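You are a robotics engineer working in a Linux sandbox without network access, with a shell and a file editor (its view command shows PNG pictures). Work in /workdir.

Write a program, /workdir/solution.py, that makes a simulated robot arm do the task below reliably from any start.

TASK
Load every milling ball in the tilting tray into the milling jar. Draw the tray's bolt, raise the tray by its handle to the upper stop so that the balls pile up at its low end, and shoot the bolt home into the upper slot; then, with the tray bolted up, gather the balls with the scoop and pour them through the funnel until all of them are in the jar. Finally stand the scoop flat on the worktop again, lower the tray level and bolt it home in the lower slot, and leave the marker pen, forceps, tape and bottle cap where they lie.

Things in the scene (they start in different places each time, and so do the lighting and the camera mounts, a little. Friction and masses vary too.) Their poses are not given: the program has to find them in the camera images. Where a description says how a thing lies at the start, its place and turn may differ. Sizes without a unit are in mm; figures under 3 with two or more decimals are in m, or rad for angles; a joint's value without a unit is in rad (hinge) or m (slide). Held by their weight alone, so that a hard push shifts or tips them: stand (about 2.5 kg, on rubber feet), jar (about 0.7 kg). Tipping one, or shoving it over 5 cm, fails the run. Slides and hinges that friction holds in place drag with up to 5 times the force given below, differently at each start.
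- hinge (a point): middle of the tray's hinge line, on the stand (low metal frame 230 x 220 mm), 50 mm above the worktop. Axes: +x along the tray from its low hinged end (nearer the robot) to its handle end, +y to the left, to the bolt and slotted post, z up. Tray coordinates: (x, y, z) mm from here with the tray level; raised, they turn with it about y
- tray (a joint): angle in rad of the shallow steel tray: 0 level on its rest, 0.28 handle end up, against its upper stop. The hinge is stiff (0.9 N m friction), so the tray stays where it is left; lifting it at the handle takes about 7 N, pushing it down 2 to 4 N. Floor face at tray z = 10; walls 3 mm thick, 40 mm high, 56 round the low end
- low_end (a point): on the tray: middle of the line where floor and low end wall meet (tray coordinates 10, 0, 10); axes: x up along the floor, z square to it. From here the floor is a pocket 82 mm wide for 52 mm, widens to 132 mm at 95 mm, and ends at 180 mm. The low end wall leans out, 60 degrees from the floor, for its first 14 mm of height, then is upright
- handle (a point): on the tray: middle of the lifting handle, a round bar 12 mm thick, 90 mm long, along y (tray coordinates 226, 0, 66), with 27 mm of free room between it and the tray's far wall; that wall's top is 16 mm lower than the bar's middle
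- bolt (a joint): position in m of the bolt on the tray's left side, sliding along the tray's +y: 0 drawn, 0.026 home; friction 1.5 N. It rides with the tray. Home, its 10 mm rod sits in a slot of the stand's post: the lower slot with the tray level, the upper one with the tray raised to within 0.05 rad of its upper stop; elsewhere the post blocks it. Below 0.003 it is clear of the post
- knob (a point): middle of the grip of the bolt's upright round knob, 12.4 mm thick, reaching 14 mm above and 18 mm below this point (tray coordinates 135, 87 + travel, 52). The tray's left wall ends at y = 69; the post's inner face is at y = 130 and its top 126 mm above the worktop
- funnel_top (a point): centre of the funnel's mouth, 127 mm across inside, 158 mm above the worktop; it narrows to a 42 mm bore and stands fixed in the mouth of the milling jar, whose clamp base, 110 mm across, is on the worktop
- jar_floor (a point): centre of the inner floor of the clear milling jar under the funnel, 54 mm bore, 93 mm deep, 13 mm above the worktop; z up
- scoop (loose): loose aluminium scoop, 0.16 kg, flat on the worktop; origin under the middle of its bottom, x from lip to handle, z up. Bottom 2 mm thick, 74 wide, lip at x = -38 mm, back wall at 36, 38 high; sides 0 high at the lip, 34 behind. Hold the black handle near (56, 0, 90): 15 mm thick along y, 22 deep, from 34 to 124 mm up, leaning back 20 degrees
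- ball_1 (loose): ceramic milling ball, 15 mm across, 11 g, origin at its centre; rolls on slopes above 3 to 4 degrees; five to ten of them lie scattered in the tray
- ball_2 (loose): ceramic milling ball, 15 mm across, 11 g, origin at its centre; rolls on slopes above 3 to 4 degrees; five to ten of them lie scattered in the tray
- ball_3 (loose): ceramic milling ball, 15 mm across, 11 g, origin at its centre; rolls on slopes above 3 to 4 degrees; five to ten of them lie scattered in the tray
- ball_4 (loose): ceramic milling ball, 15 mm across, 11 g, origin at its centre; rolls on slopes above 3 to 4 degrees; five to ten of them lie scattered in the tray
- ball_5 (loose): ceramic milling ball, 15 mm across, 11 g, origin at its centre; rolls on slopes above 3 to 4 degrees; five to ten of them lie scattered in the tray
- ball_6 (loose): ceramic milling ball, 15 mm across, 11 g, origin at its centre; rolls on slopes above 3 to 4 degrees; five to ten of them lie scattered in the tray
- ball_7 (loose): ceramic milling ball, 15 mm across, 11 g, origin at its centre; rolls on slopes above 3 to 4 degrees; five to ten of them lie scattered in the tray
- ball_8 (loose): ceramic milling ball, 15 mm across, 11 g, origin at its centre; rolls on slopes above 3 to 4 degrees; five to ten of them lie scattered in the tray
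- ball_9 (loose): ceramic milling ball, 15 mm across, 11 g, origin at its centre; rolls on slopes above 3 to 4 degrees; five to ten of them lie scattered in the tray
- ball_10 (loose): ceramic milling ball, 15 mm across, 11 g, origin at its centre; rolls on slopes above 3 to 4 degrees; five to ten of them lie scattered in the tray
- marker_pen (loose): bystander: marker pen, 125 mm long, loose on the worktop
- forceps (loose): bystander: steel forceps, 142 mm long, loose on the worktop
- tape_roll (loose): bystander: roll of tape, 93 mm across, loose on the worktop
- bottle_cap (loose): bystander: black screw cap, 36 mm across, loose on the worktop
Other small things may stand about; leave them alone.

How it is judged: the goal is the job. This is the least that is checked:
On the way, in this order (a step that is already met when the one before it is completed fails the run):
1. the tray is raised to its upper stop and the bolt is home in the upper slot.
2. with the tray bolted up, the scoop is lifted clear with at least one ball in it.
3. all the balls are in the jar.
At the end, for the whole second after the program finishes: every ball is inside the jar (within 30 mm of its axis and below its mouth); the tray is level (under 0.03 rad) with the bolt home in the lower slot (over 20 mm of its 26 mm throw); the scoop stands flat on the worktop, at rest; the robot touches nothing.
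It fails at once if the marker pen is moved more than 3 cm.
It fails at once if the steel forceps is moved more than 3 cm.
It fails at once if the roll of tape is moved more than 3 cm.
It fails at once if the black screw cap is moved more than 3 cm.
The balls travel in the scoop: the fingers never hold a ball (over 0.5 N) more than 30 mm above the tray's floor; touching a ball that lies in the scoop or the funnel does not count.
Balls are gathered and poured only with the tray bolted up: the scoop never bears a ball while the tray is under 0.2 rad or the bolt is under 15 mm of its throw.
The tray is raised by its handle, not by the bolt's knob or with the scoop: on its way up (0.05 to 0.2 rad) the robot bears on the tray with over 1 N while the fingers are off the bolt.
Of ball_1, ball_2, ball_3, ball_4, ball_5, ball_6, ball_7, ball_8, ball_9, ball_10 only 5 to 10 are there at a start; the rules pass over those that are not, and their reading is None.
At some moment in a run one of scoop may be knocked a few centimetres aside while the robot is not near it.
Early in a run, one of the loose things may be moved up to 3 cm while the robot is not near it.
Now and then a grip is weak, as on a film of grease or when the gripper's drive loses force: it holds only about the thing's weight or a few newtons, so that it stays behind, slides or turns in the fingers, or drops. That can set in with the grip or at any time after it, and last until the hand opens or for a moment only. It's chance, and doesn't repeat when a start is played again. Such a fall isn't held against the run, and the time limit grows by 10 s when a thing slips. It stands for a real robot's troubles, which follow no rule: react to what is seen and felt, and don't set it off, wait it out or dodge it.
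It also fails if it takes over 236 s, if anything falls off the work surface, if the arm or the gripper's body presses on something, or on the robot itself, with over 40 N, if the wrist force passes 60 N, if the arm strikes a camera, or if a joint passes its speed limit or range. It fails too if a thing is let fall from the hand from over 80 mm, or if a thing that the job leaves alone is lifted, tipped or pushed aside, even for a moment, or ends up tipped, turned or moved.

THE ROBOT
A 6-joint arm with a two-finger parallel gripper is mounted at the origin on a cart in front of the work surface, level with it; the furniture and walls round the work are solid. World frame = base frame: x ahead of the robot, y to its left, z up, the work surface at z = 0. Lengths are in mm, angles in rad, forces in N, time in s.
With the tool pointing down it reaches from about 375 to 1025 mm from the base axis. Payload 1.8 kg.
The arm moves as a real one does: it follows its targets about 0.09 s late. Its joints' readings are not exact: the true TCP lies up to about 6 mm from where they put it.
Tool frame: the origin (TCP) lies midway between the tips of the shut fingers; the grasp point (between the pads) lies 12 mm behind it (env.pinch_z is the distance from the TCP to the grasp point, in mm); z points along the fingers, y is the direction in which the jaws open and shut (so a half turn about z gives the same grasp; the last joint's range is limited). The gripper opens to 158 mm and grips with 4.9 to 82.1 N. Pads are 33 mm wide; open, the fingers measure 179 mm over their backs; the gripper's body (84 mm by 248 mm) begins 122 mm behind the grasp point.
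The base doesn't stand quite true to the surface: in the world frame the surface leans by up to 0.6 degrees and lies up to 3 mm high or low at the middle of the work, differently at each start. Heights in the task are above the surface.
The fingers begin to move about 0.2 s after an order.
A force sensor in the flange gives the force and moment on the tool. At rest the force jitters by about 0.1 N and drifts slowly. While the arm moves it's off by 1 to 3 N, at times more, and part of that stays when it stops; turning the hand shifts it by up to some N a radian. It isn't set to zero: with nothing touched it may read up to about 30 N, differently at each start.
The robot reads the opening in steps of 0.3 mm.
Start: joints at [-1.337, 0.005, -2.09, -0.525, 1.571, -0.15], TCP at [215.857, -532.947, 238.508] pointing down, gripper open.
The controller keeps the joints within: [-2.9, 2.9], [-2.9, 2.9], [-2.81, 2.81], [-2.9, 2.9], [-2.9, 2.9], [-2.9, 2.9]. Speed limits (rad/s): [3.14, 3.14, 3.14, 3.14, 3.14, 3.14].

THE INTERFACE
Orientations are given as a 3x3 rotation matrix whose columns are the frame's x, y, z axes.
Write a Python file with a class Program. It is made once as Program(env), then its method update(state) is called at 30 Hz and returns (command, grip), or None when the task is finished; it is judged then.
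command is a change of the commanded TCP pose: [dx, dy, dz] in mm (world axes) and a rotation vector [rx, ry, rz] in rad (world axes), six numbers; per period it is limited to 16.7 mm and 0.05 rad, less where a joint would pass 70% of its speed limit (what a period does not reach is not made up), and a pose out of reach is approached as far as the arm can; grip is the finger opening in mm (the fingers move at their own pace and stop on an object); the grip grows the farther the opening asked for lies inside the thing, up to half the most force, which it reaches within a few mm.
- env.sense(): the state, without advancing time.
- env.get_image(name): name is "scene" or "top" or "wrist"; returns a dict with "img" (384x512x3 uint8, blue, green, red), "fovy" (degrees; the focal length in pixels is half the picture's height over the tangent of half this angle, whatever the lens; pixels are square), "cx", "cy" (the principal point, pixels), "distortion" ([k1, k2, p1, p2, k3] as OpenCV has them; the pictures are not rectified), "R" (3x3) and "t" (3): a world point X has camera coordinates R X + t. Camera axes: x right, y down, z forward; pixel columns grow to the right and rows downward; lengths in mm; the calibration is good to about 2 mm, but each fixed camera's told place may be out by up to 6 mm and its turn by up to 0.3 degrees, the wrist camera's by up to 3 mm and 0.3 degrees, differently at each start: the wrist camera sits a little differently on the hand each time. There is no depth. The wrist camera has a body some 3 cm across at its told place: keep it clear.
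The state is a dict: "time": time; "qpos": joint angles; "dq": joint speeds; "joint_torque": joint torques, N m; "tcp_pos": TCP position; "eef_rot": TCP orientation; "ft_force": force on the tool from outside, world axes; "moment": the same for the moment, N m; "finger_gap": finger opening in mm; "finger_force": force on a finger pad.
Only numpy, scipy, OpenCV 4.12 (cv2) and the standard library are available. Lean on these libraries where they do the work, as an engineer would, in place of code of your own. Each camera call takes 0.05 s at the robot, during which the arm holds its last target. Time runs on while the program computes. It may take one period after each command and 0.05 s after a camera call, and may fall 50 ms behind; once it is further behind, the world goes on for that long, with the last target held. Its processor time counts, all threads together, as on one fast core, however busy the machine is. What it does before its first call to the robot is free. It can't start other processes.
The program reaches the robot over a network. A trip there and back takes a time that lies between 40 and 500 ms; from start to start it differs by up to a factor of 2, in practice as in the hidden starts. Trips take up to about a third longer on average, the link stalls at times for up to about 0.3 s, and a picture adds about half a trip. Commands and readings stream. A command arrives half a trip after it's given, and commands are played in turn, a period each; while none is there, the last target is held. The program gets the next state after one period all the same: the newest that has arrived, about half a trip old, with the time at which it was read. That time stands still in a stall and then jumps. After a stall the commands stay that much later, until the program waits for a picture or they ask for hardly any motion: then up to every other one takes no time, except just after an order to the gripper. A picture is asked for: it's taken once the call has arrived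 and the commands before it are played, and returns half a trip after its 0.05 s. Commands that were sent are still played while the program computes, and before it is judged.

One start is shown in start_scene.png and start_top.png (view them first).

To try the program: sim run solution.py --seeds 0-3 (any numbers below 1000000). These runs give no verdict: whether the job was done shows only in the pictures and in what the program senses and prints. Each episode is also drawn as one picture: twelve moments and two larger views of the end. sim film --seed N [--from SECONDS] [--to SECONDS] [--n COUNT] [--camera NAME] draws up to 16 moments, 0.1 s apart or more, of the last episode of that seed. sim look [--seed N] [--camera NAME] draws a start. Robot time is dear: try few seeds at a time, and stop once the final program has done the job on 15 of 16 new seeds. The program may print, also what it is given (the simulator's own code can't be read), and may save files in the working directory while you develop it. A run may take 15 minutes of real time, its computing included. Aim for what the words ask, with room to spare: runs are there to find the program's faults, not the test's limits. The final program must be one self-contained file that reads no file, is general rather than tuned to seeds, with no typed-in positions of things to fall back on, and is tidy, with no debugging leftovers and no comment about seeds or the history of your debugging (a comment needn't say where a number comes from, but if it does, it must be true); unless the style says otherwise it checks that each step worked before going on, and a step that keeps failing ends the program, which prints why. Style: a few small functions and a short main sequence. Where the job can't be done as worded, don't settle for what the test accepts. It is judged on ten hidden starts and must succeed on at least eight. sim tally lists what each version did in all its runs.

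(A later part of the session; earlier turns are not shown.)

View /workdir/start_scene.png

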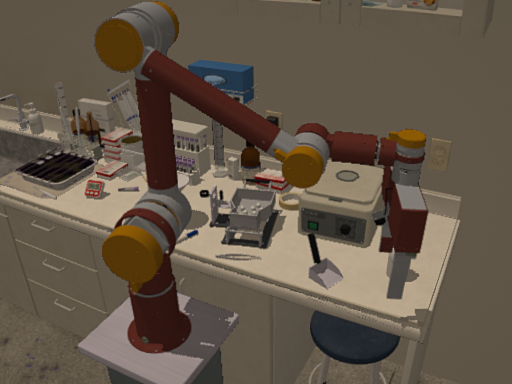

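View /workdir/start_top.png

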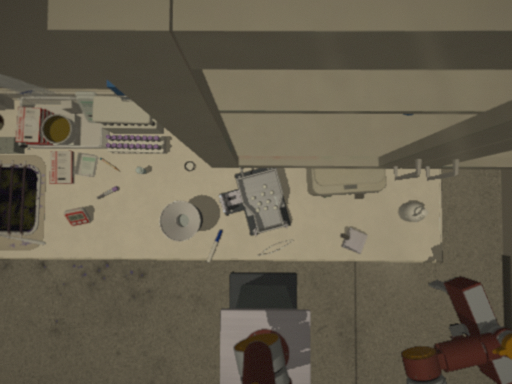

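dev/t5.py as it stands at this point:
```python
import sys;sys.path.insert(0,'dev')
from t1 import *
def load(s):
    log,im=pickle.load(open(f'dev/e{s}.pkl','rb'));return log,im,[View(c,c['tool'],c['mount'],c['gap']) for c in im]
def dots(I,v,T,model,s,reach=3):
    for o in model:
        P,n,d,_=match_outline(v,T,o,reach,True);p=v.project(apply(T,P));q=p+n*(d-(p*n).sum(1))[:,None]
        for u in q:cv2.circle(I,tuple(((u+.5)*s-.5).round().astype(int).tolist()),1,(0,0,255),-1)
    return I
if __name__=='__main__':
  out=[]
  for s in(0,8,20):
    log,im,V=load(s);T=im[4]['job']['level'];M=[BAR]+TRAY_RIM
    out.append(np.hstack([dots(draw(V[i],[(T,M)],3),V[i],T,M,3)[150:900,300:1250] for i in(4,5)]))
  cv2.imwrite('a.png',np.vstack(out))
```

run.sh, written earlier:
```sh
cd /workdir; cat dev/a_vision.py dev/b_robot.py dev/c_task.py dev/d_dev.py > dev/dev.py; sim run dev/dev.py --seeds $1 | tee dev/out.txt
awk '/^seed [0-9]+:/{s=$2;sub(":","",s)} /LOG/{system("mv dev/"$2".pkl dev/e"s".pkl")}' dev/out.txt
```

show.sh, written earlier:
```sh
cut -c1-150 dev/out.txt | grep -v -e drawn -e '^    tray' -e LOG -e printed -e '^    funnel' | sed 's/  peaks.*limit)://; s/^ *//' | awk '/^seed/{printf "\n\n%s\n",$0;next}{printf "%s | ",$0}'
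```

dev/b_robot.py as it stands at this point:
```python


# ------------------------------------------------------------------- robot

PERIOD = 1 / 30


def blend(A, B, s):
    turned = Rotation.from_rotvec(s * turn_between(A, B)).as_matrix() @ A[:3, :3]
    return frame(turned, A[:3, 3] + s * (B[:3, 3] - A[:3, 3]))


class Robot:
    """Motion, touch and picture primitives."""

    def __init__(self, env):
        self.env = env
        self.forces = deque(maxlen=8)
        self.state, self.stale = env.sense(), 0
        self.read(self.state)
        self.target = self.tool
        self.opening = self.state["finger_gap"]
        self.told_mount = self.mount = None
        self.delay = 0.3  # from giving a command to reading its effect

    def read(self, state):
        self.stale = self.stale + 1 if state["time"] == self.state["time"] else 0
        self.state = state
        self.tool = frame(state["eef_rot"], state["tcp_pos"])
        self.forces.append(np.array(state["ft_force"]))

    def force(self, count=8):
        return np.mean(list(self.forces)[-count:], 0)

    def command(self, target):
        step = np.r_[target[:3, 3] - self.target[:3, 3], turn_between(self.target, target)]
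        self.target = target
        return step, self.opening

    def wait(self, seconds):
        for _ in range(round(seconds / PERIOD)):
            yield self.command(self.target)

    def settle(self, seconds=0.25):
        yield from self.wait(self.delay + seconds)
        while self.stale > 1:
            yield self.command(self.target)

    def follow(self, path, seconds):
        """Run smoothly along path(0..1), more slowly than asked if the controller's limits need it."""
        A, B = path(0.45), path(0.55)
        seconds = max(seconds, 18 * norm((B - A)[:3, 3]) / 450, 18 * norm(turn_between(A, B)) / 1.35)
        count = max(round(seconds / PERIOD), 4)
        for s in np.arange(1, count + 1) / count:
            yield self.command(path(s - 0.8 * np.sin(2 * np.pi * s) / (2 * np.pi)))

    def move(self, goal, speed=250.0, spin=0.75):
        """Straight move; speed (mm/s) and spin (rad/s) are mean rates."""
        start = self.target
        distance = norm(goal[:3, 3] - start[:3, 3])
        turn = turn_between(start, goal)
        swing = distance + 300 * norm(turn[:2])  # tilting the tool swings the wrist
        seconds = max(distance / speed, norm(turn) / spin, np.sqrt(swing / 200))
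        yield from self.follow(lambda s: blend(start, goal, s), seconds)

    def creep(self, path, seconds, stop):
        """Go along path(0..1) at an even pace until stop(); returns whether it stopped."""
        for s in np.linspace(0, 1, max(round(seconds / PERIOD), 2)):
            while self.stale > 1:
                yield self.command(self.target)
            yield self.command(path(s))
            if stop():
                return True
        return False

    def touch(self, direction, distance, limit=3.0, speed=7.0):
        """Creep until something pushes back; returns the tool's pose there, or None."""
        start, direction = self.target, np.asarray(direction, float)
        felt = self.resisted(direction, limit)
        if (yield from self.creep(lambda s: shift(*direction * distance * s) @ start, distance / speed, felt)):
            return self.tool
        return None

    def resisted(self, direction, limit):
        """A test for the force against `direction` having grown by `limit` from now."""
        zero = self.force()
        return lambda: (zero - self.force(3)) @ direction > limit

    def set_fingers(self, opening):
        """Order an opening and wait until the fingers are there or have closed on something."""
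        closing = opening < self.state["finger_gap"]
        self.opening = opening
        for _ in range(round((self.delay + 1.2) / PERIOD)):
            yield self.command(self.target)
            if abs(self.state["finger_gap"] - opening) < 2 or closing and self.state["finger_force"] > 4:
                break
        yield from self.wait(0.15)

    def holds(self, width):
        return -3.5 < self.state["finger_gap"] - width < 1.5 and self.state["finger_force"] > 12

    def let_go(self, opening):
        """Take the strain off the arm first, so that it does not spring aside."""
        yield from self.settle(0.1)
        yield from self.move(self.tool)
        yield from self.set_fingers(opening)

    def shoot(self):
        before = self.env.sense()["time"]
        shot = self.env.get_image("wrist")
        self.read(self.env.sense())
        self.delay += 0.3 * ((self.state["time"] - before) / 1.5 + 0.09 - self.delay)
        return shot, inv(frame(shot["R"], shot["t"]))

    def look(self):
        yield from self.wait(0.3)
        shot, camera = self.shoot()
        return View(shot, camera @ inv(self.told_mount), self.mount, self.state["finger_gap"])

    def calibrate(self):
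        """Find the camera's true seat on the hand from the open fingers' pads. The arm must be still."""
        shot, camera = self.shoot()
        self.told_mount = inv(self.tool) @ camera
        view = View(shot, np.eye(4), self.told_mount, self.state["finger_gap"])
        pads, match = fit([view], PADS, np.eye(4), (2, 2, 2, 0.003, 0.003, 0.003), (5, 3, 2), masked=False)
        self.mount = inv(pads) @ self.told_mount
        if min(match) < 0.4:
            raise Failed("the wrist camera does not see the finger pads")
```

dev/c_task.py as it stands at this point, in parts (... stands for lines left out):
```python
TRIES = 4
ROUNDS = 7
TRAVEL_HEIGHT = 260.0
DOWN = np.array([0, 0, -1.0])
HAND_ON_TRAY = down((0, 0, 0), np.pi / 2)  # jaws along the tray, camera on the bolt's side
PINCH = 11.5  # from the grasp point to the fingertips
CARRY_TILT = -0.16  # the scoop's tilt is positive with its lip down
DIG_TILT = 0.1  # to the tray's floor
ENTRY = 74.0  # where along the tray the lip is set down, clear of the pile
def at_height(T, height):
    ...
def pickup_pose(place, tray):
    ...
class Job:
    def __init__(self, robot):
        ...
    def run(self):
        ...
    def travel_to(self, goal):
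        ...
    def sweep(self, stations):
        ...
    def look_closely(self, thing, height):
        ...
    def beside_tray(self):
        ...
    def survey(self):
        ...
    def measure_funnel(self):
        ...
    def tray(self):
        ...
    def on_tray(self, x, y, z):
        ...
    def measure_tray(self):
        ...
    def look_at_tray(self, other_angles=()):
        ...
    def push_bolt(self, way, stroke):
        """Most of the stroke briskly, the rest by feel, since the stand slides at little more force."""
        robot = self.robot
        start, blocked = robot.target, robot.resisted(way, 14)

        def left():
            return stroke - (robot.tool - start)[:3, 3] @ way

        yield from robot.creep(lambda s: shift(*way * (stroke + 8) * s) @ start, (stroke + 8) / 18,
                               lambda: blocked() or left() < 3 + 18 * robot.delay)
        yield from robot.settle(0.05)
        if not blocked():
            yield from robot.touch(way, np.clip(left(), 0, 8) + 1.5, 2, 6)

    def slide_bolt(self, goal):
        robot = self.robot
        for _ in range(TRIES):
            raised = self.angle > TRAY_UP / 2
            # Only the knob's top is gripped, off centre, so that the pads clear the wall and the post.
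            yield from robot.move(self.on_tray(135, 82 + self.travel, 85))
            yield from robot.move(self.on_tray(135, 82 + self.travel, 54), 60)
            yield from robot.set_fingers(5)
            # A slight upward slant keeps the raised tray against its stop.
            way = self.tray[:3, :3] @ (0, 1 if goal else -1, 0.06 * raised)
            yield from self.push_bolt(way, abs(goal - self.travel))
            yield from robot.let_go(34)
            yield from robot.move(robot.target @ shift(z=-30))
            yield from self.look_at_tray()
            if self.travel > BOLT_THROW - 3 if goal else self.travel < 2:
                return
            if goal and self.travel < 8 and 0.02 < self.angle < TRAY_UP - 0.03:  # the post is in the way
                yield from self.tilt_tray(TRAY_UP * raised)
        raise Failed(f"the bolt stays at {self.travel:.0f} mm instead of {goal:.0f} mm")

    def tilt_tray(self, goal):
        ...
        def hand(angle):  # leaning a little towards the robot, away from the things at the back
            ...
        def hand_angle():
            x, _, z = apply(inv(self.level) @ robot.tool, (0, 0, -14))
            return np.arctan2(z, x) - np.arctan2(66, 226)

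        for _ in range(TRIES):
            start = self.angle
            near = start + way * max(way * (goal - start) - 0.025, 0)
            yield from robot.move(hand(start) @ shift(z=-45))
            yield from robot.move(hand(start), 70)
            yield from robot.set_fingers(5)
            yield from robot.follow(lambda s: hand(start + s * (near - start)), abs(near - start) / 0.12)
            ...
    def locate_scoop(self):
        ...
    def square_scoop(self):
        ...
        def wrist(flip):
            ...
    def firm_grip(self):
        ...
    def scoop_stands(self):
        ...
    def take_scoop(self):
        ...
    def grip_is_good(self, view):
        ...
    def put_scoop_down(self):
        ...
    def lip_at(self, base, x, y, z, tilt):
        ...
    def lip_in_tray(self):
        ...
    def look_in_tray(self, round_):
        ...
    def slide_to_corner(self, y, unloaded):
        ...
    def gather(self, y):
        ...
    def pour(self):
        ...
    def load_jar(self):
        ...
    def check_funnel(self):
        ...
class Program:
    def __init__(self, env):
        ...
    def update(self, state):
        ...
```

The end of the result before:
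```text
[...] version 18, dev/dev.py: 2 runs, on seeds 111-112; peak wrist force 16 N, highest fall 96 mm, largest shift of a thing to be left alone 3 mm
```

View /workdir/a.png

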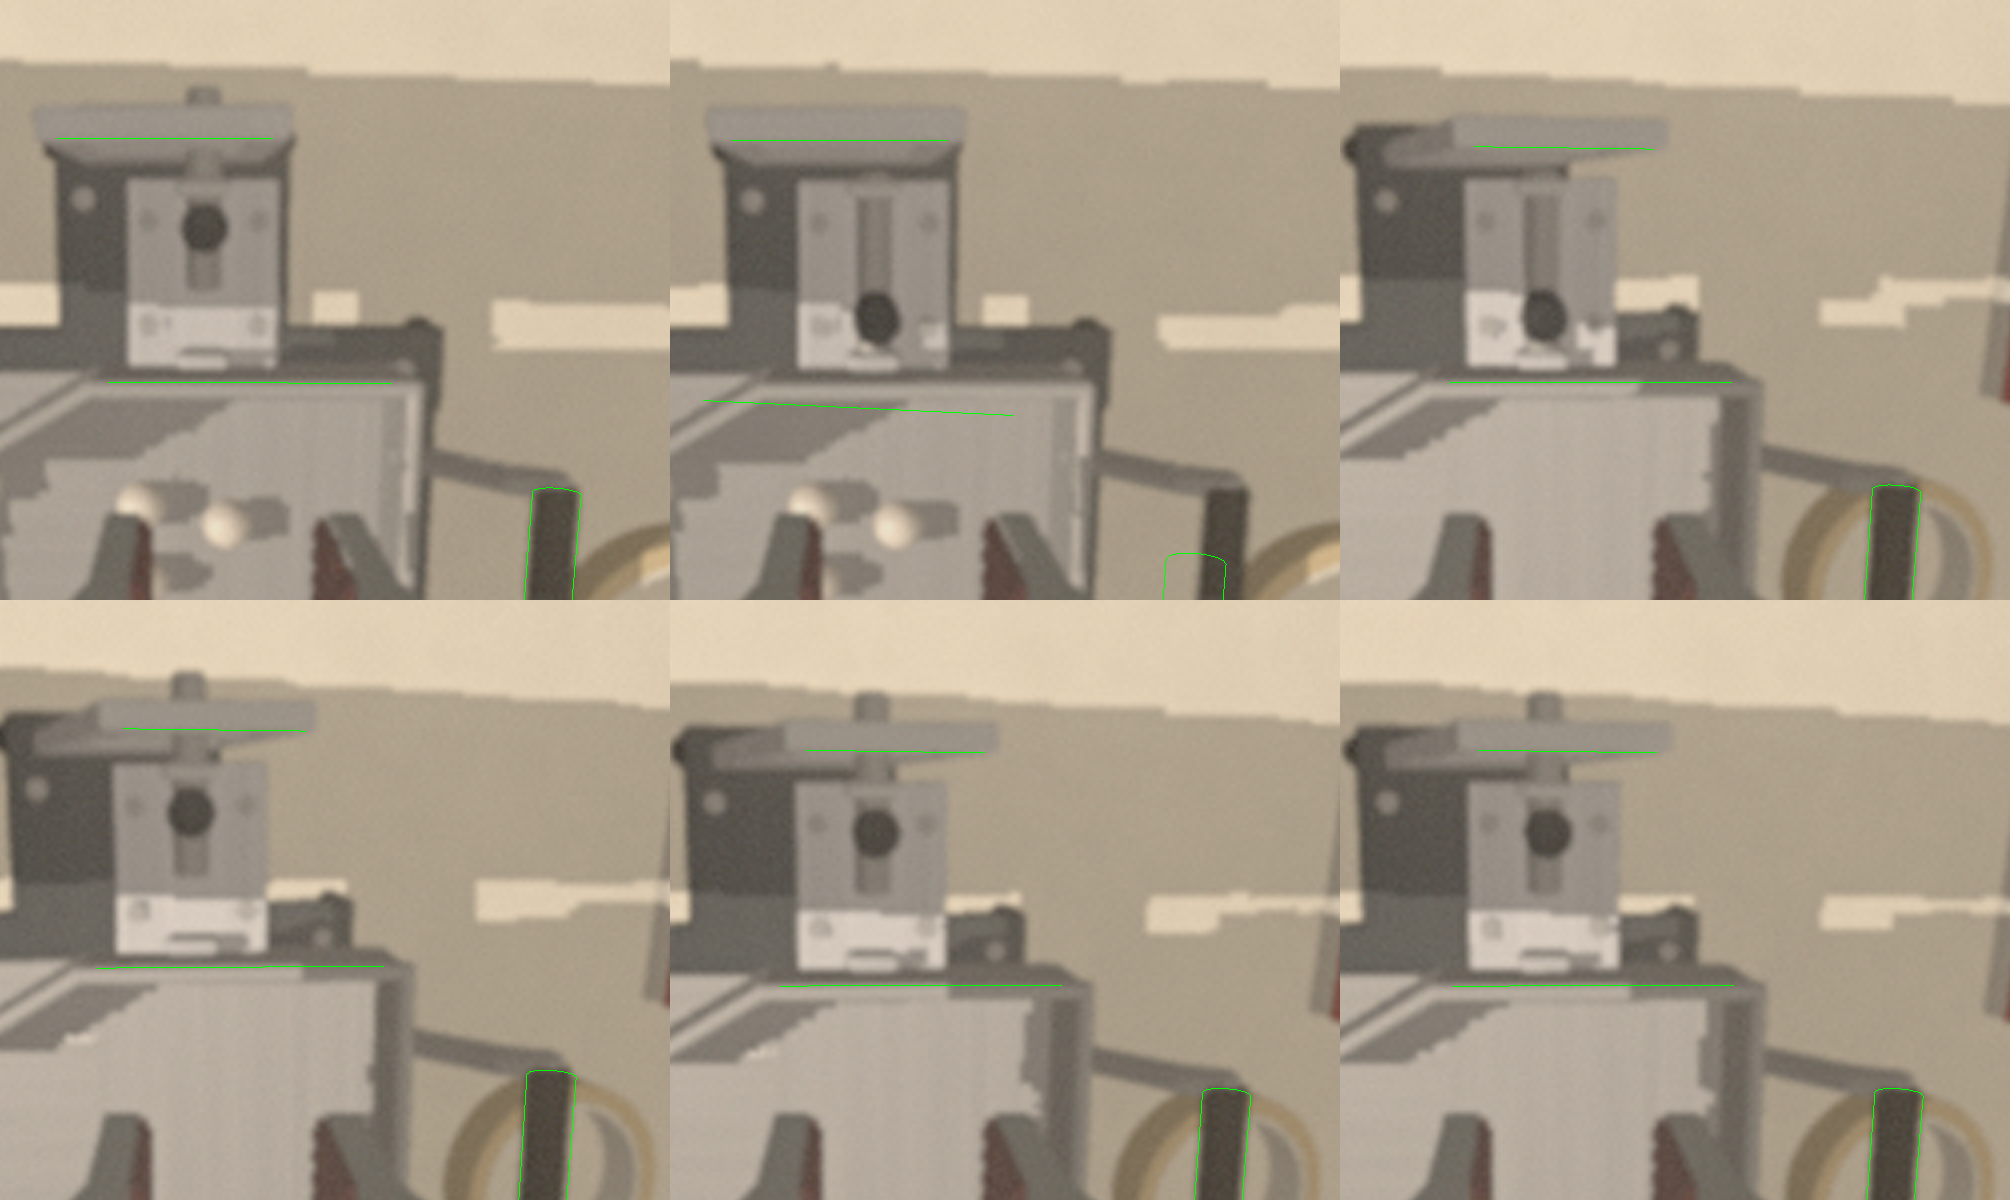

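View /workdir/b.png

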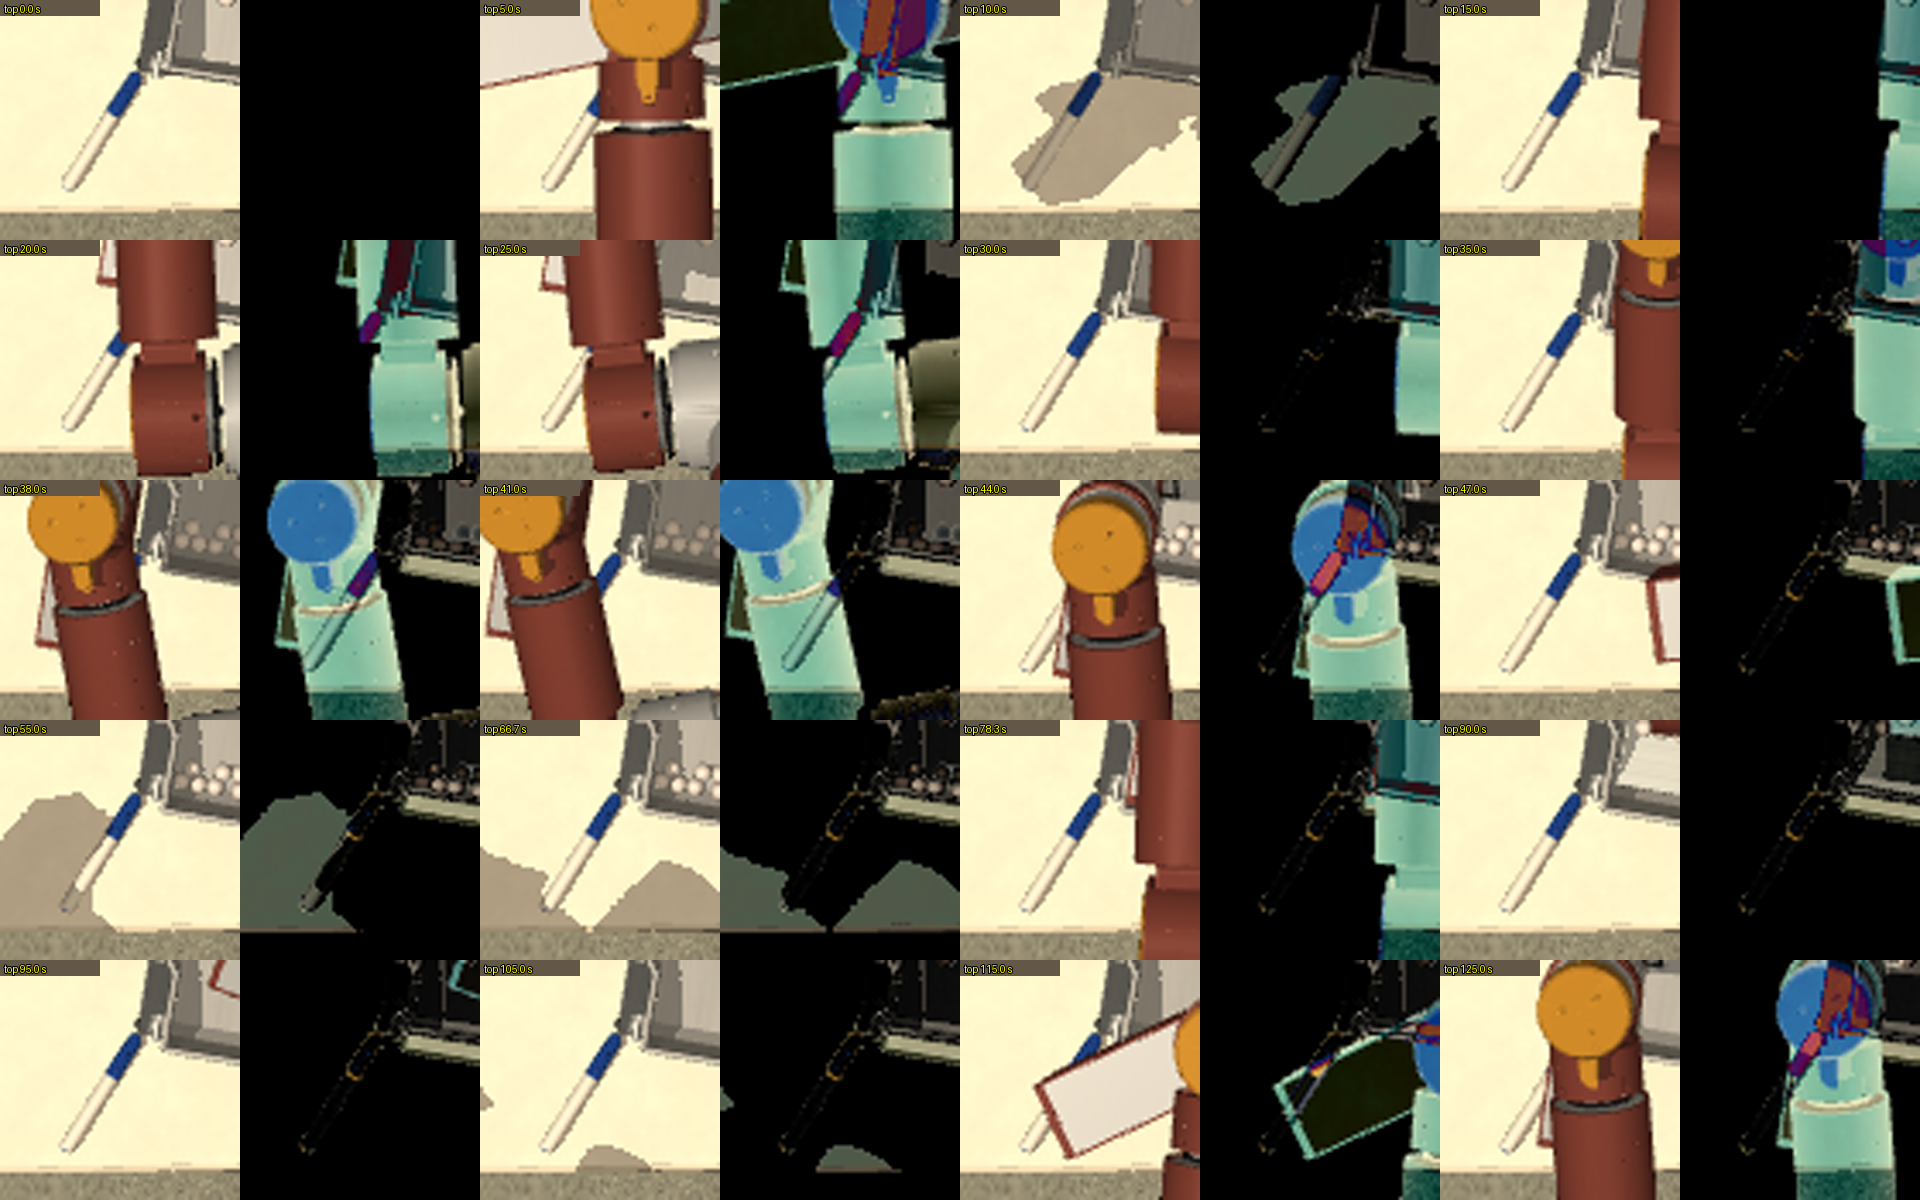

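```bash
cd /workdir; cat > dev/fp.py <<'E'
import sys;sys.path.insert(0,'dev')
from t5 import *
s=int(sys.argv[1]);log,im,V=load(s);L=im[8]['job']['level']
for a,b,ang in eval(sys.argv[2]):
    T=L@pose(pitch=-ang);R=[(st['time'],st['ft_force'],st['tcp_pos'],tp,st['finger_gap']) for st,tp,_ in log if a<=st['time']<=b];z=np.array(R[0][1])
    print('--',a,b)
    for t,f,p,tp,g in R[::6]:print('%.1f gap %4.1f'%(t,g),'F',np.round((np.array(f)-z)@T[:3,:3],1),'p',np.round(apply(inv(T),p),1),'tgt',np.round(apply(inv(T),tp),1))
print([round(c['time'],1) for c in im])
E
python3 dev/fp.py 111 '[(19,24,0),(26,33,0.14),(36,42,.28),(44.5,47.5,.28)]'
```

```text
-- 19 24
19.0 gap 33.9 F [0. 0. 0.] p [132.7 104.4  56.7] tgt [134.4 104.4  55.5]
19.2 gap 33.9 F [0.1 0.6 2.1] p [134.4 104.5  55.1] tgt [134.4 104.4  55.5]
19.4 gap 11.5 F [ 7.2  0.9 -3.1] p [134.8 104.6  55.3] tgt [134.4 104.4  55.5]
19.6 gap 11.2 F [ 4.5  0.9 -2.4] p [134.8 104.6  55.2] tgt [134.4 103.2  55.5]
19.8 gap 11.2 F [ 3.8  1.  -2. ] p [134.8 104.6  55.2] tgt [134.4  99.6  55.5]
20.0 gap 11.2 F [4.1 4.1 0.7] p [134.8 104.4  55.2] tgt [134.4  95.9  55.5]
20.2 gap 11.2 F [ 4.9  7.7 -1.2] p [134.8 103.1  55.2] tgt [134.4  92.3  55.5]
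20.4 gap 11.2 F [ 4.8  7.9 -0.1] p [134.8 100.   55.2] tgt [134.4  88.6  55.5]
20.6 gap 11.2 F [5.4 7.7 0.3] p [134.8  95.9  55.2] tgt [134.4  85.   55.5]
20.8 gap 11.2 F [4.7 8.2 0.8] p [134.8  92.4  55.2] tgt [134.4  81.3  55.5]
21.0 gap 11.2 F [4.4 7.8 0.3] p [134.8  89.   55.2] tgt [134.4  77.7  55.5]
21.2 gap 11.2 F [4.5 8.3 1.1] p [134.7  84.9  55.2] tgt [134.4  77.7  55.5]
21.4 gap 11.2 F [4.5 8.1 1. ] p [134.7  83.9  55.2] tgt [134.4  77.   55.5]
21.6 gap 11.2 F [4.  8.3 1.7] p [134.8  83.4  55.2] tgt [134.4  75.8  55.5]
21.8 gap 11.2 F [3.3 7.8 3.1] p [134.8  82.2  55.2] tgt [134.4  74.6  55.5]
22.0 gap 11.2 F [4.6 8.6 1.3] p [134.7  81.5  55.2] tgt [134.4  74.1  55.5]
22.2 gap 11.2 F [4.7 8.9 1.3] p [134.7  81.5  55.2] tgt [134.4  74.1  55.5]
22.4 gap 11.2 F [4.9 8.9 1.1] p [134.7  81.5  55.2] tgt [134.7  81.1  55.2]
22.6 gap 11.2 F [4.4 4.6 1.5] p [134.8  81.7  55.2] tgt [134.7  81.5  55.2]
22.8 gap 21.3 F [-0.1  0.6  2.1] p [133.5  79.4  54.3] tgt [134.7  81.5  55.2]
23.0 gap 33.9 F [0.5 0.1 1.5] p [133.7  79.3  54.2] tgt [134.7  81.5  55.2]
23.2 gap 33.9 F [-0.2  1.4  1.5] p [133.7  80.2  54.2] tgt [134.7  81.4  61.9]
23.4 gap 33.9 F [-0.4  0.6 -0.7] p [131.4  80.4  60. ] tgt [134.4  81.1  83.5]
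23.6 gap 33.9 F [0.4 0.7 3.1] p [134.7  80.3  84.2] tgt [134.9  75.4  89. ]
23.8 gap 33.9 F [-0.6  3.2  0.3] p [132.   76.6  87.8] tgt [137.5  48.1 107.6]
24.0 gap 33.9 F [0.2 0.1 2. ] p [137.5  51.6 106.7] tgt [138.7  35.  116.6]
-- 26 33
26.0 gap 33.9 F [0. 0. 0.] p [232.5  -0.5  67.8] tgt [232.3   0.   56.3]
26.2 gap 33.9 F [ 0.7 -0.4 -1.3] p [234.3  -1.1  57.7] tgt [232.2   0.   32.6]
26.4 gap 33.9 F [ 0.8 -0.5  0.9] p [235.2  -1.8  42.3] tgt [232.2   0.   23.6]
26.6 gap 33.9 F [ 0.5 -0.5 -0.9] p [231.1  -1.4  23.4] tgt [232.2   0.   23.6]
26.8 gap 33.9 F [ 0.8 -0.2  0.2] p [232.6  -1.2  23.4] tgt [232.2   0.   23.6]
27.0 gap 11.2 F [ 3.  -0.3 -3.1] p [232.5  -1.3  23.3] tgt [232.2   0.   23.6]
27.2 gap 11.2 F [ 3.  -0.4 -2.2] p [232.5  -1.3  23.3] tgt [232.1   0.   24.5]
27.4 gap 11.2 F [ 6.6 -1.  -4.2] p [232.5  -1.3  23.3] tgt [231.9   0.   26.8]
27.6 gap 11.2 F [ 8.3 -1.2 -6.1] p [232.4  -1.3  24.3] tgt [231.3   0.   31.4]
27.8 gap 11.2 F [ 8.5 -3.  -6.1] p [231.9  -1.3  28.8] tgt [230.2   0.   38.7]
28.0 gap 11.2 F [ 8.2 -5.4 -6.4] p [230.9  -1.2  35.5] tgt [228.5   0.   47.9]
28.2 gap 11.2 F [ 8.  -6.7 -6.2] p [229.3  -1.1  44.5] tgt [226.2   0.   57.6]
28.4 gap 11.2 F [ 7.9 -6.6 -6.1] p [227.2  -1.   54.4] tgt [223.9   0.   66.1]
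28.6 gap 11.2 F [ 7.8 -5.7 -5.9] p [225.4  -1.   61.3] tgt [222.    0.   72.3]
28.8 gap 11.2 F [ 7.9 -6.2 -5.4] p [223.5  -0.9  67.7] tgt [220.8   0.   75.9]
29.0 gap 11.2 F [ 7.5 -5.6 -5.3] p [221.6  -0.9  73.6] tgt [220.2   0.   77.5]
29.2 gap 11.2 F [ 8.  -5.9 -5.4] p [220.8  -0.9  76.1] tgt [220.    0.1  77.9]
29.4 gap 11.2 F [ 7.7 -6.  -4.5] p [220.5  -0.9  77.1] tgt [220.    0.1  77.9]
29.6 gap 11.2 F [ 7.6 -5.6 -5.2] p [220.4  -0.9  77.1] tgt [219.8   0.1  78.6]
29.8 gap 11.2 F [ 8.1 -5.8 -5.2] p [220.1  -0.9  78. ] tgt [219.5   0.1  79.5]
30.0 gap 11.2 F [ 8.6 -5.7 -5.7] p [219.9  -0.9  78.8] tgt [219.1   0.1  80.4]
30.2 gap 11.2 F [ 7.8 -5.5 -4.8] p [219.5  -0.9  79.7] tgt [218.8   0.1  81.3]
30.4 gap 11.2 F [ 7.7 -5.5 -4.9] p [219.2  -0.9  80.6] tgt [218.5   0.1  82.2]
30.6 gap 11.2 F [ 7.7 -5.5 -4.9] p [218.9  -0.9  81.4] tgt [218.1   0.1  83.1]
30.8 gap 11.2 F [ 7.9 -5.8 -4.9] p [218.5  -0.9  82.4] tgt [217.8   0.1  83.9]
31.0 gap 11.2 F [ 8.2 -5.6 -4.9] p [218.2  -0.8  83.2] tgt [217.5   0.1  84.8]
31.2 gap 11.2 F [ 8.  -5.4 -5. ] p [217.9  -0.8  84.1] tgt [217.1   0.1  85.7]
31.4 gap 11.2 F [ 7.6 -5.2 -5.1] p [217.5  -0.8  85. ] tgt [217.7   0.1  84.3]
31.6 gap 11.2 F [ 7.4 -5.9 -4.8] p [217.5  -0.8  85.1] tgt [217.7   0.1  84.3]
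31.8 gap 11.2 F [ 8.3 -5.6 -3.9] p [217.5  -0.8  85.1] tgt [217.6  -0.4  84.7]
32.0 gap 11.2 F [ 9.2 -4.1 -4.5] p [217.5  -0.9  85.1] tgt [217.5  -0.8  85.1]
32.2 gap 14.6 F [ 2.4 -1.2 -0.9] p [217.1  -0.2  84.9] tgt [217.5  -0.8  85.1]
32.4 gap 33.6 F [ 1.2  0.9 -0.5] p [216.8   0.6  84.7] tgt [217.5  -0.8  85.1]
32.6 gap 33.9 F [ 0.8  0.6 -1.3] p [216.4   0.1  84.3] tgt [215.5  -0.8  92.1]
32.8 gap 33.9 F [ 2.2 -1.2 -2.5] p [216.3  -0.1  92.9] tgt [207.4  -0.5 121.5]
33.0 gap 33.9 F [ 1.2 -0.   0.5] p [211.    0.8 124. ] tgt [203.9   0.3 128.6]
-- 36 42
36.0 gap 15.7 F [0. 0. 0.] p [134.8  81.8  53.7] tgt [134.8  82.   54. ]
36.2 gap 11.2 F [ 1.7 -0.3 -1.8] p [135.   81.8  53.8] tgt [134.8  82.   54. ]
36.4 gap 11.2 F [ 2.8 -0.3 -2.2] p [135.   81.8  53.8] tgt [134.8  85.6  54.2]
36.6 gap 11.2 F [ 6.1 -3.8 -7.6] p [134.8  82.   53.9] tgt [134.8  89.3  54.4]
36.8 gap 11.2 F [ 5.  -6.9 -5.6] p [134.2  82.6  54.1] tgt [134.8  92.9  54.7]
37.0 gap 11.2 F [ 4.7 -7.6 -5.4] p [133.7  85.8  54.2] tgt [134.8  96.6  54.9]
37.2 gap 11.2 F [ 4.5 -7.7 -5.2] p [133.1  89.2  54.4] tgt [134.8 100.2  55.1]
37.4 gap 11.2 F [ 4.7 -7.4 -5.7] p [132.5  93.   54.5] tgt [134.8 103.8  55.3]
37.6 gap 11.2 F [ 3.3 -7.4 -6.8] p [132.1  96.5  54.7] tgt [134.8 107.5  55.5]
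37.8 gap 11.2 F [ 2.2 -7.6 -7.2] p [131.6 100.1  54.8] tgt [134.8 111.1  55.7]
38.0 gap 11.2 F [ 2.  -7.7 -7.7] p [131.2 103.9  54.9] tgt [134.8 112.3  55.8]
38.2 gap 11.2 F [ 1.8 -7.7 -7.5] p [131.  105.5  55. ] tgt [134.8 112.6  55.8]
38.4 gap 11.2 F [ 2.  -8.  -8.1] p [131.  105.6  55. ] tgt [134.8 113.9  55.9]
38.6 gap 11.2 F [ 1.1 -7.6 -8.2] p [130.8 107.   55. ] tgt [134.8 115.2  56. ]
38.8 gap 11.2 F [ 0.7 -7.6 -7.2] p [130.8 108.4  55. ] tgt [134.8 116.2  56. ]
39.0 gap 11.2 F [ 0.5 -7.4 -7.4] p [130.8 109.3  55. ] tgt [134.8 116.2  56. ]
39.2 gap 11.2 F [ 0.7 -7.6 -7.3] p [130.8 109.4  55. ] tgt [133.6 114.3  55.7]
39.4 gap 11.2 F [ 0.8 -5.4 -7.8] p [130.8 109.2  55. ] tgt [130.8 109.4  55. ]
39.6 gap 11.2 F [ 4.4 -1.7 -8.3] p [130.6 109.1  55.1] tgt [130.8 109.4  55. ]
39.8 gap 30.2 F [ 0.4 -0.9 -0.4] p [130.7 109.8  55.4] tgt [130.8 109.4  55. ]
40.0 gap 33.9 F [ 0.2 -1.3 -0.6] p [130.7 109.6  55.4] tgt [130.8 109.4  55. ]
40.2 gap 33.9 F [-0.3  0.3 -0.5] p [130.5 110.2  55.3] tgt [130.8 109.6  70. ]
40.4 gap 33.9 F [ 0.5 -1.1 -0.4] p [128.2 109.7  67.9] tgt [130.9 109.9  85. ]
40.6 gap 33.9 F [-0.  -0.3  0.1] p [128.1 109.8  83.6] tgt [132.5  96.5  90.4]
40.8 gap 33.9 F [-0.8  2.4 -0.9] p [129.9  95.3  89.3] tgt [136.9  59.4 105.3]
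41.0 gap 33.9 F [ 0.8 -0.7 -0.2] p [135.6  58.7 104.6] tgt [139.6  36.9 114.3]
41.2 gap 33.9 F [ 0.4 -0.6  0.1] p [139.   36.  114.3] tgt [139.8  35.  115. ]
41.8 gap 33.9 F [-0.   0.  -0.1] p [139.6  35.1 114.8] tgt [139.7  35.8 114.7]
-- 44.5 47.5
44.5 gap 10.9 F [0. 0. 0.] p [130.5 108.7  56.3] tgt [130.5 111.9  56.5]
44.7 gap 10.9 F [ 0.8  0.1 -0.4] p [130.5 108.7  56.3] tgt [130.5 111.6  56.5]
44.9 gap 10.9 F [ 0.6  0.8 -0.3] p [130.5 108.7  56.3] tgt [130.5 108.7  56.3]
45.1 gap 10.9 F [ 0.8  2.4 -0.4] p [130.5 108.6  56.3] tgt [130.5 108.7  56.3]
45.3 gap 32.2 F [-6.   1.5  6.1] p [129.  108.5  55.7] tgt [130.5 108.7  56.3]
45.5 gap 33.9 F [-5.5  2.8  5.7] p [129.2 109.1  55.9] tgt [130.4 108.7  58. ]
45.7 gap 33.9 F [-5.2  2.4  4.1] p [129.3 108.5  57.7] tgt [130.2 108.9  79.6]
45.9 gap 33.9 F [-5.6  3.3  6.5] p [129.6 109.   80.2] tgt [130.2 107.1  87.1]
46.1 gap 33.9 F [-6.4  4.6  5.4] p [127.7 107.6  86.6] tgt [132.   84.2  97.5]
46.3 gap 33.9 F [-5.3  3.1  5.7] p [130.3  82.9  97.5] tgt [134.7  49.7 113.1]
46.5 gap 33.9 F [-5.9  1.2  6.3] p [134.4  48.9 113.9] tgt [135.4  40.3 117.4]
46.7 gap 33.9 F [-5.3  3.6  5.9] p [134.8  40.6 117.2] tgt [135.4  40.3 117.4]
[0.4, 2.1, 3.6, 5.1, 6.8, 10.5, 13.1, 17.4, 24.5, 34.2, 41.6, 47.1, 52.7, 58.5, 62.9]
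```

```bash
cd /workdir; python3 - <<'E'
p='dev/b_robot.py';s=open(p).read()
s=s.replace('''        self.delay = 0.3  # from giving a command to reading its effect
''','''        self.delay = 0.3  # from giving a command to reading its effect
        self.guide = None  # while holding a guided part: its direction, and the force read before gripping
        self.given = np.zeros(3)  # how far the hand has given way to it
''')
s=s.replace('''        self.target = target
        return step, self.opening
''','''        self.target = target
        if self.guide and self.stale < 2:
            along, unloaded = self.guide
            load = self.force(3) - unloaded
            across = load - (load @ along) * along
            give = PERIOD * GIVE * across * (1 - 1.5 / max(norm(across), 1.5))
            step[:3] += give
            self.given += give
        return step, self.opening
''')
s=s.replace('''PERIOD = 1 / 30
''','''PERIOD = 1 / 30
GIVE = 0.6  # mm/s for each N of side load
''')
s=s.replace('''    def holds(self, width):''','''    def grip_guided(self, along):
        """Grip a part that can only go `along`; until let_go the hand gives way to forces across that."""
        yield from self.settle(0.1)
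        unloaded = self.force()
        yield from self.set_fingers(5)
        self.guide = along / norm(along), unloaded

    def holds(self, width):''')
s=s.replace('''        yield from self.settle(0.1)
        yield from self.move(self.tool)
''','''        yield from self.settle(0.1)
        self.target = shift(*self.given) @ self.target
        self.guide, self.given = None, np.zeros(3)
        yield from self.move(self.tool)
''')
open(p,'w').write(s)
p='dev/c_task.py';s=open(p).read()
old=s[s.index("        yield from robot.creep(lambda s: shift(*way * (stroke + 8)"):s.index("        yield from robot.settle(0.05)")]
s=s.replace(old,'''        speed = 18 if stroke > 12 else 6
        by_feel = min(3 + speed * robot.delay, stroke - 1)  # the bolt's friction must be taken up first
        yield from robot.creep(lambda s: shift(*way * (stroke + 8) * s) @ start, (stroke + 8) / speed,
                               lambda: blocked() or left() < by_feel)
''')
s=s.replace('''            yield from robot.set_fingers(5)
            # A slight upward''','''            yield from robot.grip_guided(self.tray[:3, 1])
            # A slight upward''')
s=s.replace('''            yield from robot.move(hand(start), 70)
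            yield from robot.set_fingers(5)
''','''            yield from robot.move(hand(start), 70)
            yield from robot.grip_guided((hand(TRAY_UP) - hand(0))[:3, 3])
''')
open(p,'w').write(s)
E
sed -n '/def push_bolt/,/taking up and/p' dev/c_task.py; sh dev/run.sh 111,112 >/dev/null; sh dev/show.sh; sim tally | tail -2 | head -1; python3 dev/fp.py 111 '[(19,24,0),(26.5,33,0.14),(36,42,.28)]' | awk 'NR%2||/--/'
```

```text
    def push_bolt(self, way, stroke):
        """Most of the stroke briskly, the rest by feel, since the stand slides at little more force."""
        robot = self.robot
        start, blocked = robot.target, robot.resisted(way, 14)

        def left():
            return stroke - (robot.tool - start)[:3, 3] @ way

        speed = 18 if stroke > 12 else 6
        by_feel = min(3 + speed * robot.delay, stroke - 1)  # the bolt's friction must be taken up first
        yield from robot.creep(lambda s: shift(*way * (stroke + 8) * s) @ start, (stroke + 8) / speed,
                               lambda: blocked() or left() < by_feel)
        yield from robot.settle(0.05)
        if not blocked():
            yield from robot.touch(way, np.clip(left(), 0, 8) + 1.5, 2, 6)

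    def slide_bolt(self, goal):
        robot = self.robot
        for _ in range(TRIES):
            raised = self.angle > TRAY_UP / 2
            # Only the knob's top is gripped, off centre, so that the pads clear the wall and the post.
            yield from robot.move(self.on_tray(135, 82 + self.travel, 85))
            yield from robot.move(self.on_tray(135, 82 + self.travel, 54), 60)
            yield from robot.grip_guided(self.tray[:3, 1])
            # A slight upward slant keeps the raised tray against its stop.
            way = self.tray[:3, :3] @ (0, 1 if goal else -1, 0.06 * raised)
            yield from self.push_bolt(way, abs(goal - self.travel))
            yield from robot.let_go(34)
            yield from robot.move(robot.target @ shift(z=-30))
            yield from self.look_at_tray()
            if self.travel > BOLT_THROW - 3 if goal else self.travel < 2:
                return
            if goal and self.travel < 8 and 0.02 < self.angle < TRAY_UP - 0.03:  # the post is in the way
                yield from self.tilt_tray(TRAY_UP * raised)
        raise Failed(f"the bolt stays at {self.travel:.0f} mm instead of {goal:.0f} mm")

    def tilt_tray(self, goal):
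        robot = self.robot
        way = 1 if goal else -1

        def hand(angle):  # leaning a little towards the robot, away from the things at the back
            return self.level @ pose(pitch=-angle) @ pose((226, 0, 66), pitch=-0.12) @ shift(z=-14) @ HAND_ON_TRAY

        def hand_angle():
            x, _, z = apply(inv(self.level) @ robot.tool, (0, 0, -14))
            return np.arctan2(z, x) - np.arctan2(66, 226)

        for _ in range(TRIES):
            start = self.angle
            near = start + way * max(way * (goal - start) - 0.025, 0)
            yield from robot.move(hand(start) @ shift(z=-45))
            yield from robot.move(hand(start), 70)
            yield from robot.grip_guided((hand(TRAY_UP) - hand(0))[:3, 3])
            yield from robot.follow(lambda s: hand(start + s * (near - start)), abs(near - start) / 0.12)
            yield from robot.settle(0.1)
            # The last bit goes by feel: 3 N more than it takes to lift the tray would rock the stand.
            at_stop = robot.resisted(way * (self.level @ pose(pitch=-goal))[:3, 2], 1.8)
            yield from robot.creep(lambda s: hand(near + way * 0.07 * s), 3.5,
                                   lambda: at_stop() or way * (hand_angle() - goal) > 0.004)
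            print('hand angle',round(hand_angle(),3),at_stop()) #D
            yield from robot.move(hand(hand_angle()))
            yield from robot.let_go(34)
            yield from robot.move(robot.target @ shift(z=-45))
            self.angle = goal
            yield from self.look_at_tray(np.linspace(goal, start, 6)[1:])
            if way * (goal - self.angle) < 0.03:
                return
        raise Failed(f"the tray stays at {self.angle:.2f} rad instead of {goal:.2f} rad")

    # -- taking up and putting down the scoop


seed 111: ran (144.33 s, 6.33 s of it while the program computed)
{'wrist_N': 17.39, 'joint_speed': 0.55} | scoop 4 0.82 [476.742 327.294   7.511] 1.18 | level [435.671 -15.614  58.293] 0.0 [0.84 0.94 0.86] touch -1.6 | track 0.015 [0.382 1.242] travel 22.0 [1.   0.98 1.   0.96] | track 0.012 [-0.024 -0.274] travel -0.2 [1.   0.96 1.   1.  ] | hand angle 0.284 False | track 0.288 [-0.418  0.35 ] travel -0.2 [1.   0.98 0.97 0.96] | track 0.288 [-0.711  0.081] travel 25.7 [1.   0.98 1.   0.96] | scoop 2 0.92 [524.784 364.757   6.562] 1.03 | along [ 0.146 -0.936] -0.001 [1.   0.88] | 68.1583 seat [-21  28] 21.84 | in tray 0.275 [ 0.089 -1.648] [1.   0.83 0.9 ] | balls [-35.0, 32.0, -8.0, 8.0] 1.0 | 81.525 floor 1.2 y 0.0 corner [ 0.124 -0.097  1.145] | in tray 0.264 [ 0.013 -0.357] [1.   0.81 0.91] | balls [34.0] 0.09 | put 0.1 | along [-1.316 -2.083] -0.001 [1.   0.88] | throat 0.3566153705747601 | track 0.279 [-0.234  2.363] travel 25.6 [1.   0.98 1.   0.92] | track 0.27 [ 0.042 -0.657] travel 0.2 [1.   0.98 1.   0.83] | hand angle 0.002 True | track 0.013 [0.039 0.493] travel -0.0 [1.   0.98 1.   0.96] | track 0.012 [-0.183  0.032] travel 25.3 [1.   0.98 1.   0.96] | Done: the tray is empty and bolted level, and the scoop is back on the worktop. | END 139.2083 | 

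seed 112: ran (147.02 s, 6.11 s of it while the program computed)
{'wrist_N': 19.83, 'joint_speed': 0.62} | scoop 1 0.84 [387.097 473.319   2.245] -2.67 | level [452.06  80.85  53.73] -0.17 [0.98 1.   0.81] touch -1.6 | track 0.016 [0.076 1.034] travel 23.8 [0.95 1.   1.   1.  ] | track 0.017 [-0.22   0.319] travel -0.8 [1. 1. 1. 1.] | hand angle 0.284 False | track 0.292 [ 0.302 -0.223] travel -0.6 [1. 1. 1. 1.] | track 0.294 [-0.853  0.482] travel 25.3 [1. 1. 1. 1.] | scoop 2 0.82 [433.836 430.019   1.981] -2.41 | along [ 4.629 -2.237] 0.021 [1.   0.95] | 69.8083 seat [-20  27] 21.84 | in tray 0.269 [ 0.474 -2.203] [1.   0.91 0.92] | balls [-34.0, -18.0, 3.0, 17.0, 33.0] 1.0 | 83.5167 floor 2.3 y 0.0 corner [ 0.542 -0.167  2.074] | in tray 0.254 [ 0.295 -0.404] [1.   0.78 0.93] | balls [9.0] 0.14 | put 0.2 | along [-0.272 -2.07 ] 0.022 [1.   0.96] | throat 0.4907911023165556 | track 0.271 [-0.662  2.123] travel 25.4 [1. 1. 1. 1.] | track 0.272 [-0.144  0.368] travel -0.3 [1.   1.   1.   0.74] | hand angle 0.016 True | track 0.016 [ 0.514 -0.072] travel -0.3 [1. 1. 1. 1.] | track 0.019 [-0.073 -0.094] travel 25.3 [1. 1. 1. 1.] | Done: the tray is empty and bolted level, and the scoop is back on the worktop. | END 141.85 | 2 run | version 18, dev/dev.py: 2 runs, on seeds 111-112; peak wrist force 16 N, highest fall 96 mm, largest shift of a thing to be left alone 3 mm
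-- 19 24
19.2 gap 33.9 F [ 0.2  1.5 -0.3] p [133.7  91.2  91.4] tgt [133.7 104.   87. ]
19.6 gap 33.9 F [-1.8  2.5  0.4] p [133.2 104.3  82.3] tgt [134.1 104.   59.8]
20.0 gap 33.9 F [0.2 1.8 0. ] p [133.4 104.2  54.9] tgt [134.2 104.   56. ]
20.4 gap 33.6 F [-1.2  1.2  0.4] p [133.9 104.2  55.3] tgt [134.2 104.   56. ]
20.8 gap 10.9 F [ 4.5  1.8 -2.9] p [134.6 104.2  55.7] tgt [134.2 101.6  56. ]
21.2 gap 10.9 F [-0.2  9.7  1. ] p [134.8 103.8  55.6] tgt [134.2  94.2  56. ]
21.6 gap 10.9 F [-5.5  9.7 11.1] p [135.1  97.   55.4] tgt [134.2  86.9  56. ]
22.0 gap 10.9 F [ 4.8  9.8 -5.7] p [134.6  88.8  55.7] tgt [134.2  79.5  56. ]
22.4 gap 10.9 F [ 3.3  9.1 -2.9] p [134.7  85.5  55.7] tgt [134.2  78.9  56. ]
22.8 gap 10.9 F [ 1.6  9.4 -1.2] p [134.8  83.7  55.7] tgt [134.2  76.4  56. ]
23.2 gap 10.9 F [-1.2  9.6  1.6] p [134.9  81.3  55.6] tgt [134.2  74.5  56. ]
23.6 gap 10.9 F [-1.6 10.1  2.4] p [134.9  81.1  55.6] tgt [135.   80.   55.7]
-- 26.5 33
26.7 gap 33.9 F [-0.4  0.9  0.1] p [167.4  28.3  92.3] tgt [193.   17.5  82.1]
27.1 gap 33.9 F [ 1.1  0.1 -0.6] p [223.6   2.1  69. ] tgt [232.8   0.1  67.6]
27.5 gap 33.9 F [0.7 0.3 1.2] p [236.8  -1.1  58.6] tgt [232.5   0.1  35. ]
27.9 gap 33.9 F [ 0.9  0.6 -0.9] p [232.5  -1.2  22.2] tgt [232.4   0.1  22.6]
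28.2 gap 33.9 F [ 0.5 -0.1 -0.5] p [232.4  -1.1  22.2] tgt [232.4   0.1  22.6]
28.7 gap 11.2 F [ 3.3 -0.4 -2.5] p [232.5  -1.2  22.2] tgt [232.4   0.1  23. ]
29.0 gap 11.2 F [ 8.  -1.3 -6.4] p [232.5  -1.1  22.3] tgt [231.8   0.1  28.5]
29.5 gap 11.2 F [ 8.  -4.5 -6.9] p [231.4  -1.1  31.6] tgt [229.5   0.1  43.4]
29.9 gap 11.2 F [ 5.6 -5.2 -7.1] p [228.    0.2  48.9] tgt [225.1   0.1  62.3]
30.3 gap 11.2 F [ 4.3 -3.7 -7.3] p [223.7   0.2  65.9] tgt [221.4   0.   74.4]
30.7 gap 11.2 F [ 2.  -1.1 -7.3] p [221.1   0.2  74.2] tgt [220.2   0.   77.9]
31.1 gap 11.2 F [ -2.2   4.4 -10.2] p [220.5   0.2  76. ] tgt [220.1   0.   78.2]
31.5 gap 11.2 F [ -2.4   4.7 -10. ] p [220.1   0.2  77.2] tgt [219.5   0.   79.7]
31.9 gap 11.2 F [-1.7  4.5 -9.6] p [219.4   0.2  79.2] tgt [218.9   0.   81.4]
32.3 gap 11.2 F [-1.6  4.4 -9.4] p [218.6   0.2  81.4] tgt [218.2   0.   83.2]
32.7 gap 11.2 F [-1.1  5.  -9.2] p [217.7   0.2  83.6] tgt [217.5   0.   85. ]
-- 36 42
36.4 gap 33.9 F [ 0.7 -0.6  0.9] p [139.6  36.2 114.9] tgt [137.4  53.4 103.8]
36.8 gap 33.9 F [-0.4  1.7 -0.8] p [131.9  80.3  86.7] tgt [133.5  82.6  84. ]
37.2 gap 33.9 F [-0.3  0.9  0.4] p [133.8  82.4  66.8] tgt [133.7  82.6  55.6]
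37.6 gap 33.9 F [-0.5  0.8 -0. ] p [133.7  82.2  54.8] tgt [133.7  82.6  55.2]
38.0 gap 11.5 F [ 5.3  1.2 -4.7] p [133.8  82.3  54.9] tgt [133.7  82.6  55.2]
38.4 gap 11.2 F [ 4.3 -0.3 -5.1] p [133.8  82.4  54.9] tgt [133.7  86.9  55.4]
38.8 gap 11.2 F [ 4.3 -6.5 -4. ] p [132.9  83.8  55.2] tgt [133.6  94.2  55.9]
39.2 gap 11.2 F [ 0.8 -7.3  1.8] p [133.1  90.9  55. ] tgt [133.6 101.5  56.3]
39.6 gap 11.2 F [ 2.9 -7.  -5.6] p [132.8  98.3  55.2] tgt [133.6 108.8  56.8]
40.0 gap 11.2 F [-1.7 -6.9  0.6] p [132.9 105.3  55.1] tgt [133.5 112.5  57. ]
40.4 gap 11.2 F [-0.6 -7.3 -0.7] p [132.9 106.1  55.1] tgt [133.5 114.4  57.1]
40.8 gap 11.2 F [ 0.4 -7.  -4.4] p [132.8 108.6  55.1] tgt [133.5 116.9  57.3]
41.2 gap 11.2 F [-2.  -8.2  2.4] p [132.9 109.5  55. ] tgt [135.4 116.9  54.7]
41.6 gap 11.2 F [ 0.2 -2.3  0.5] p [132.8 109.2  55.1] tgt [132.9 109.5  55. ]
42.0 gap 33.6 F [ 0.2  0.4 -0.1] p [132.6 110.6  55. ] tgt [132.9 109.5  55. ]
```

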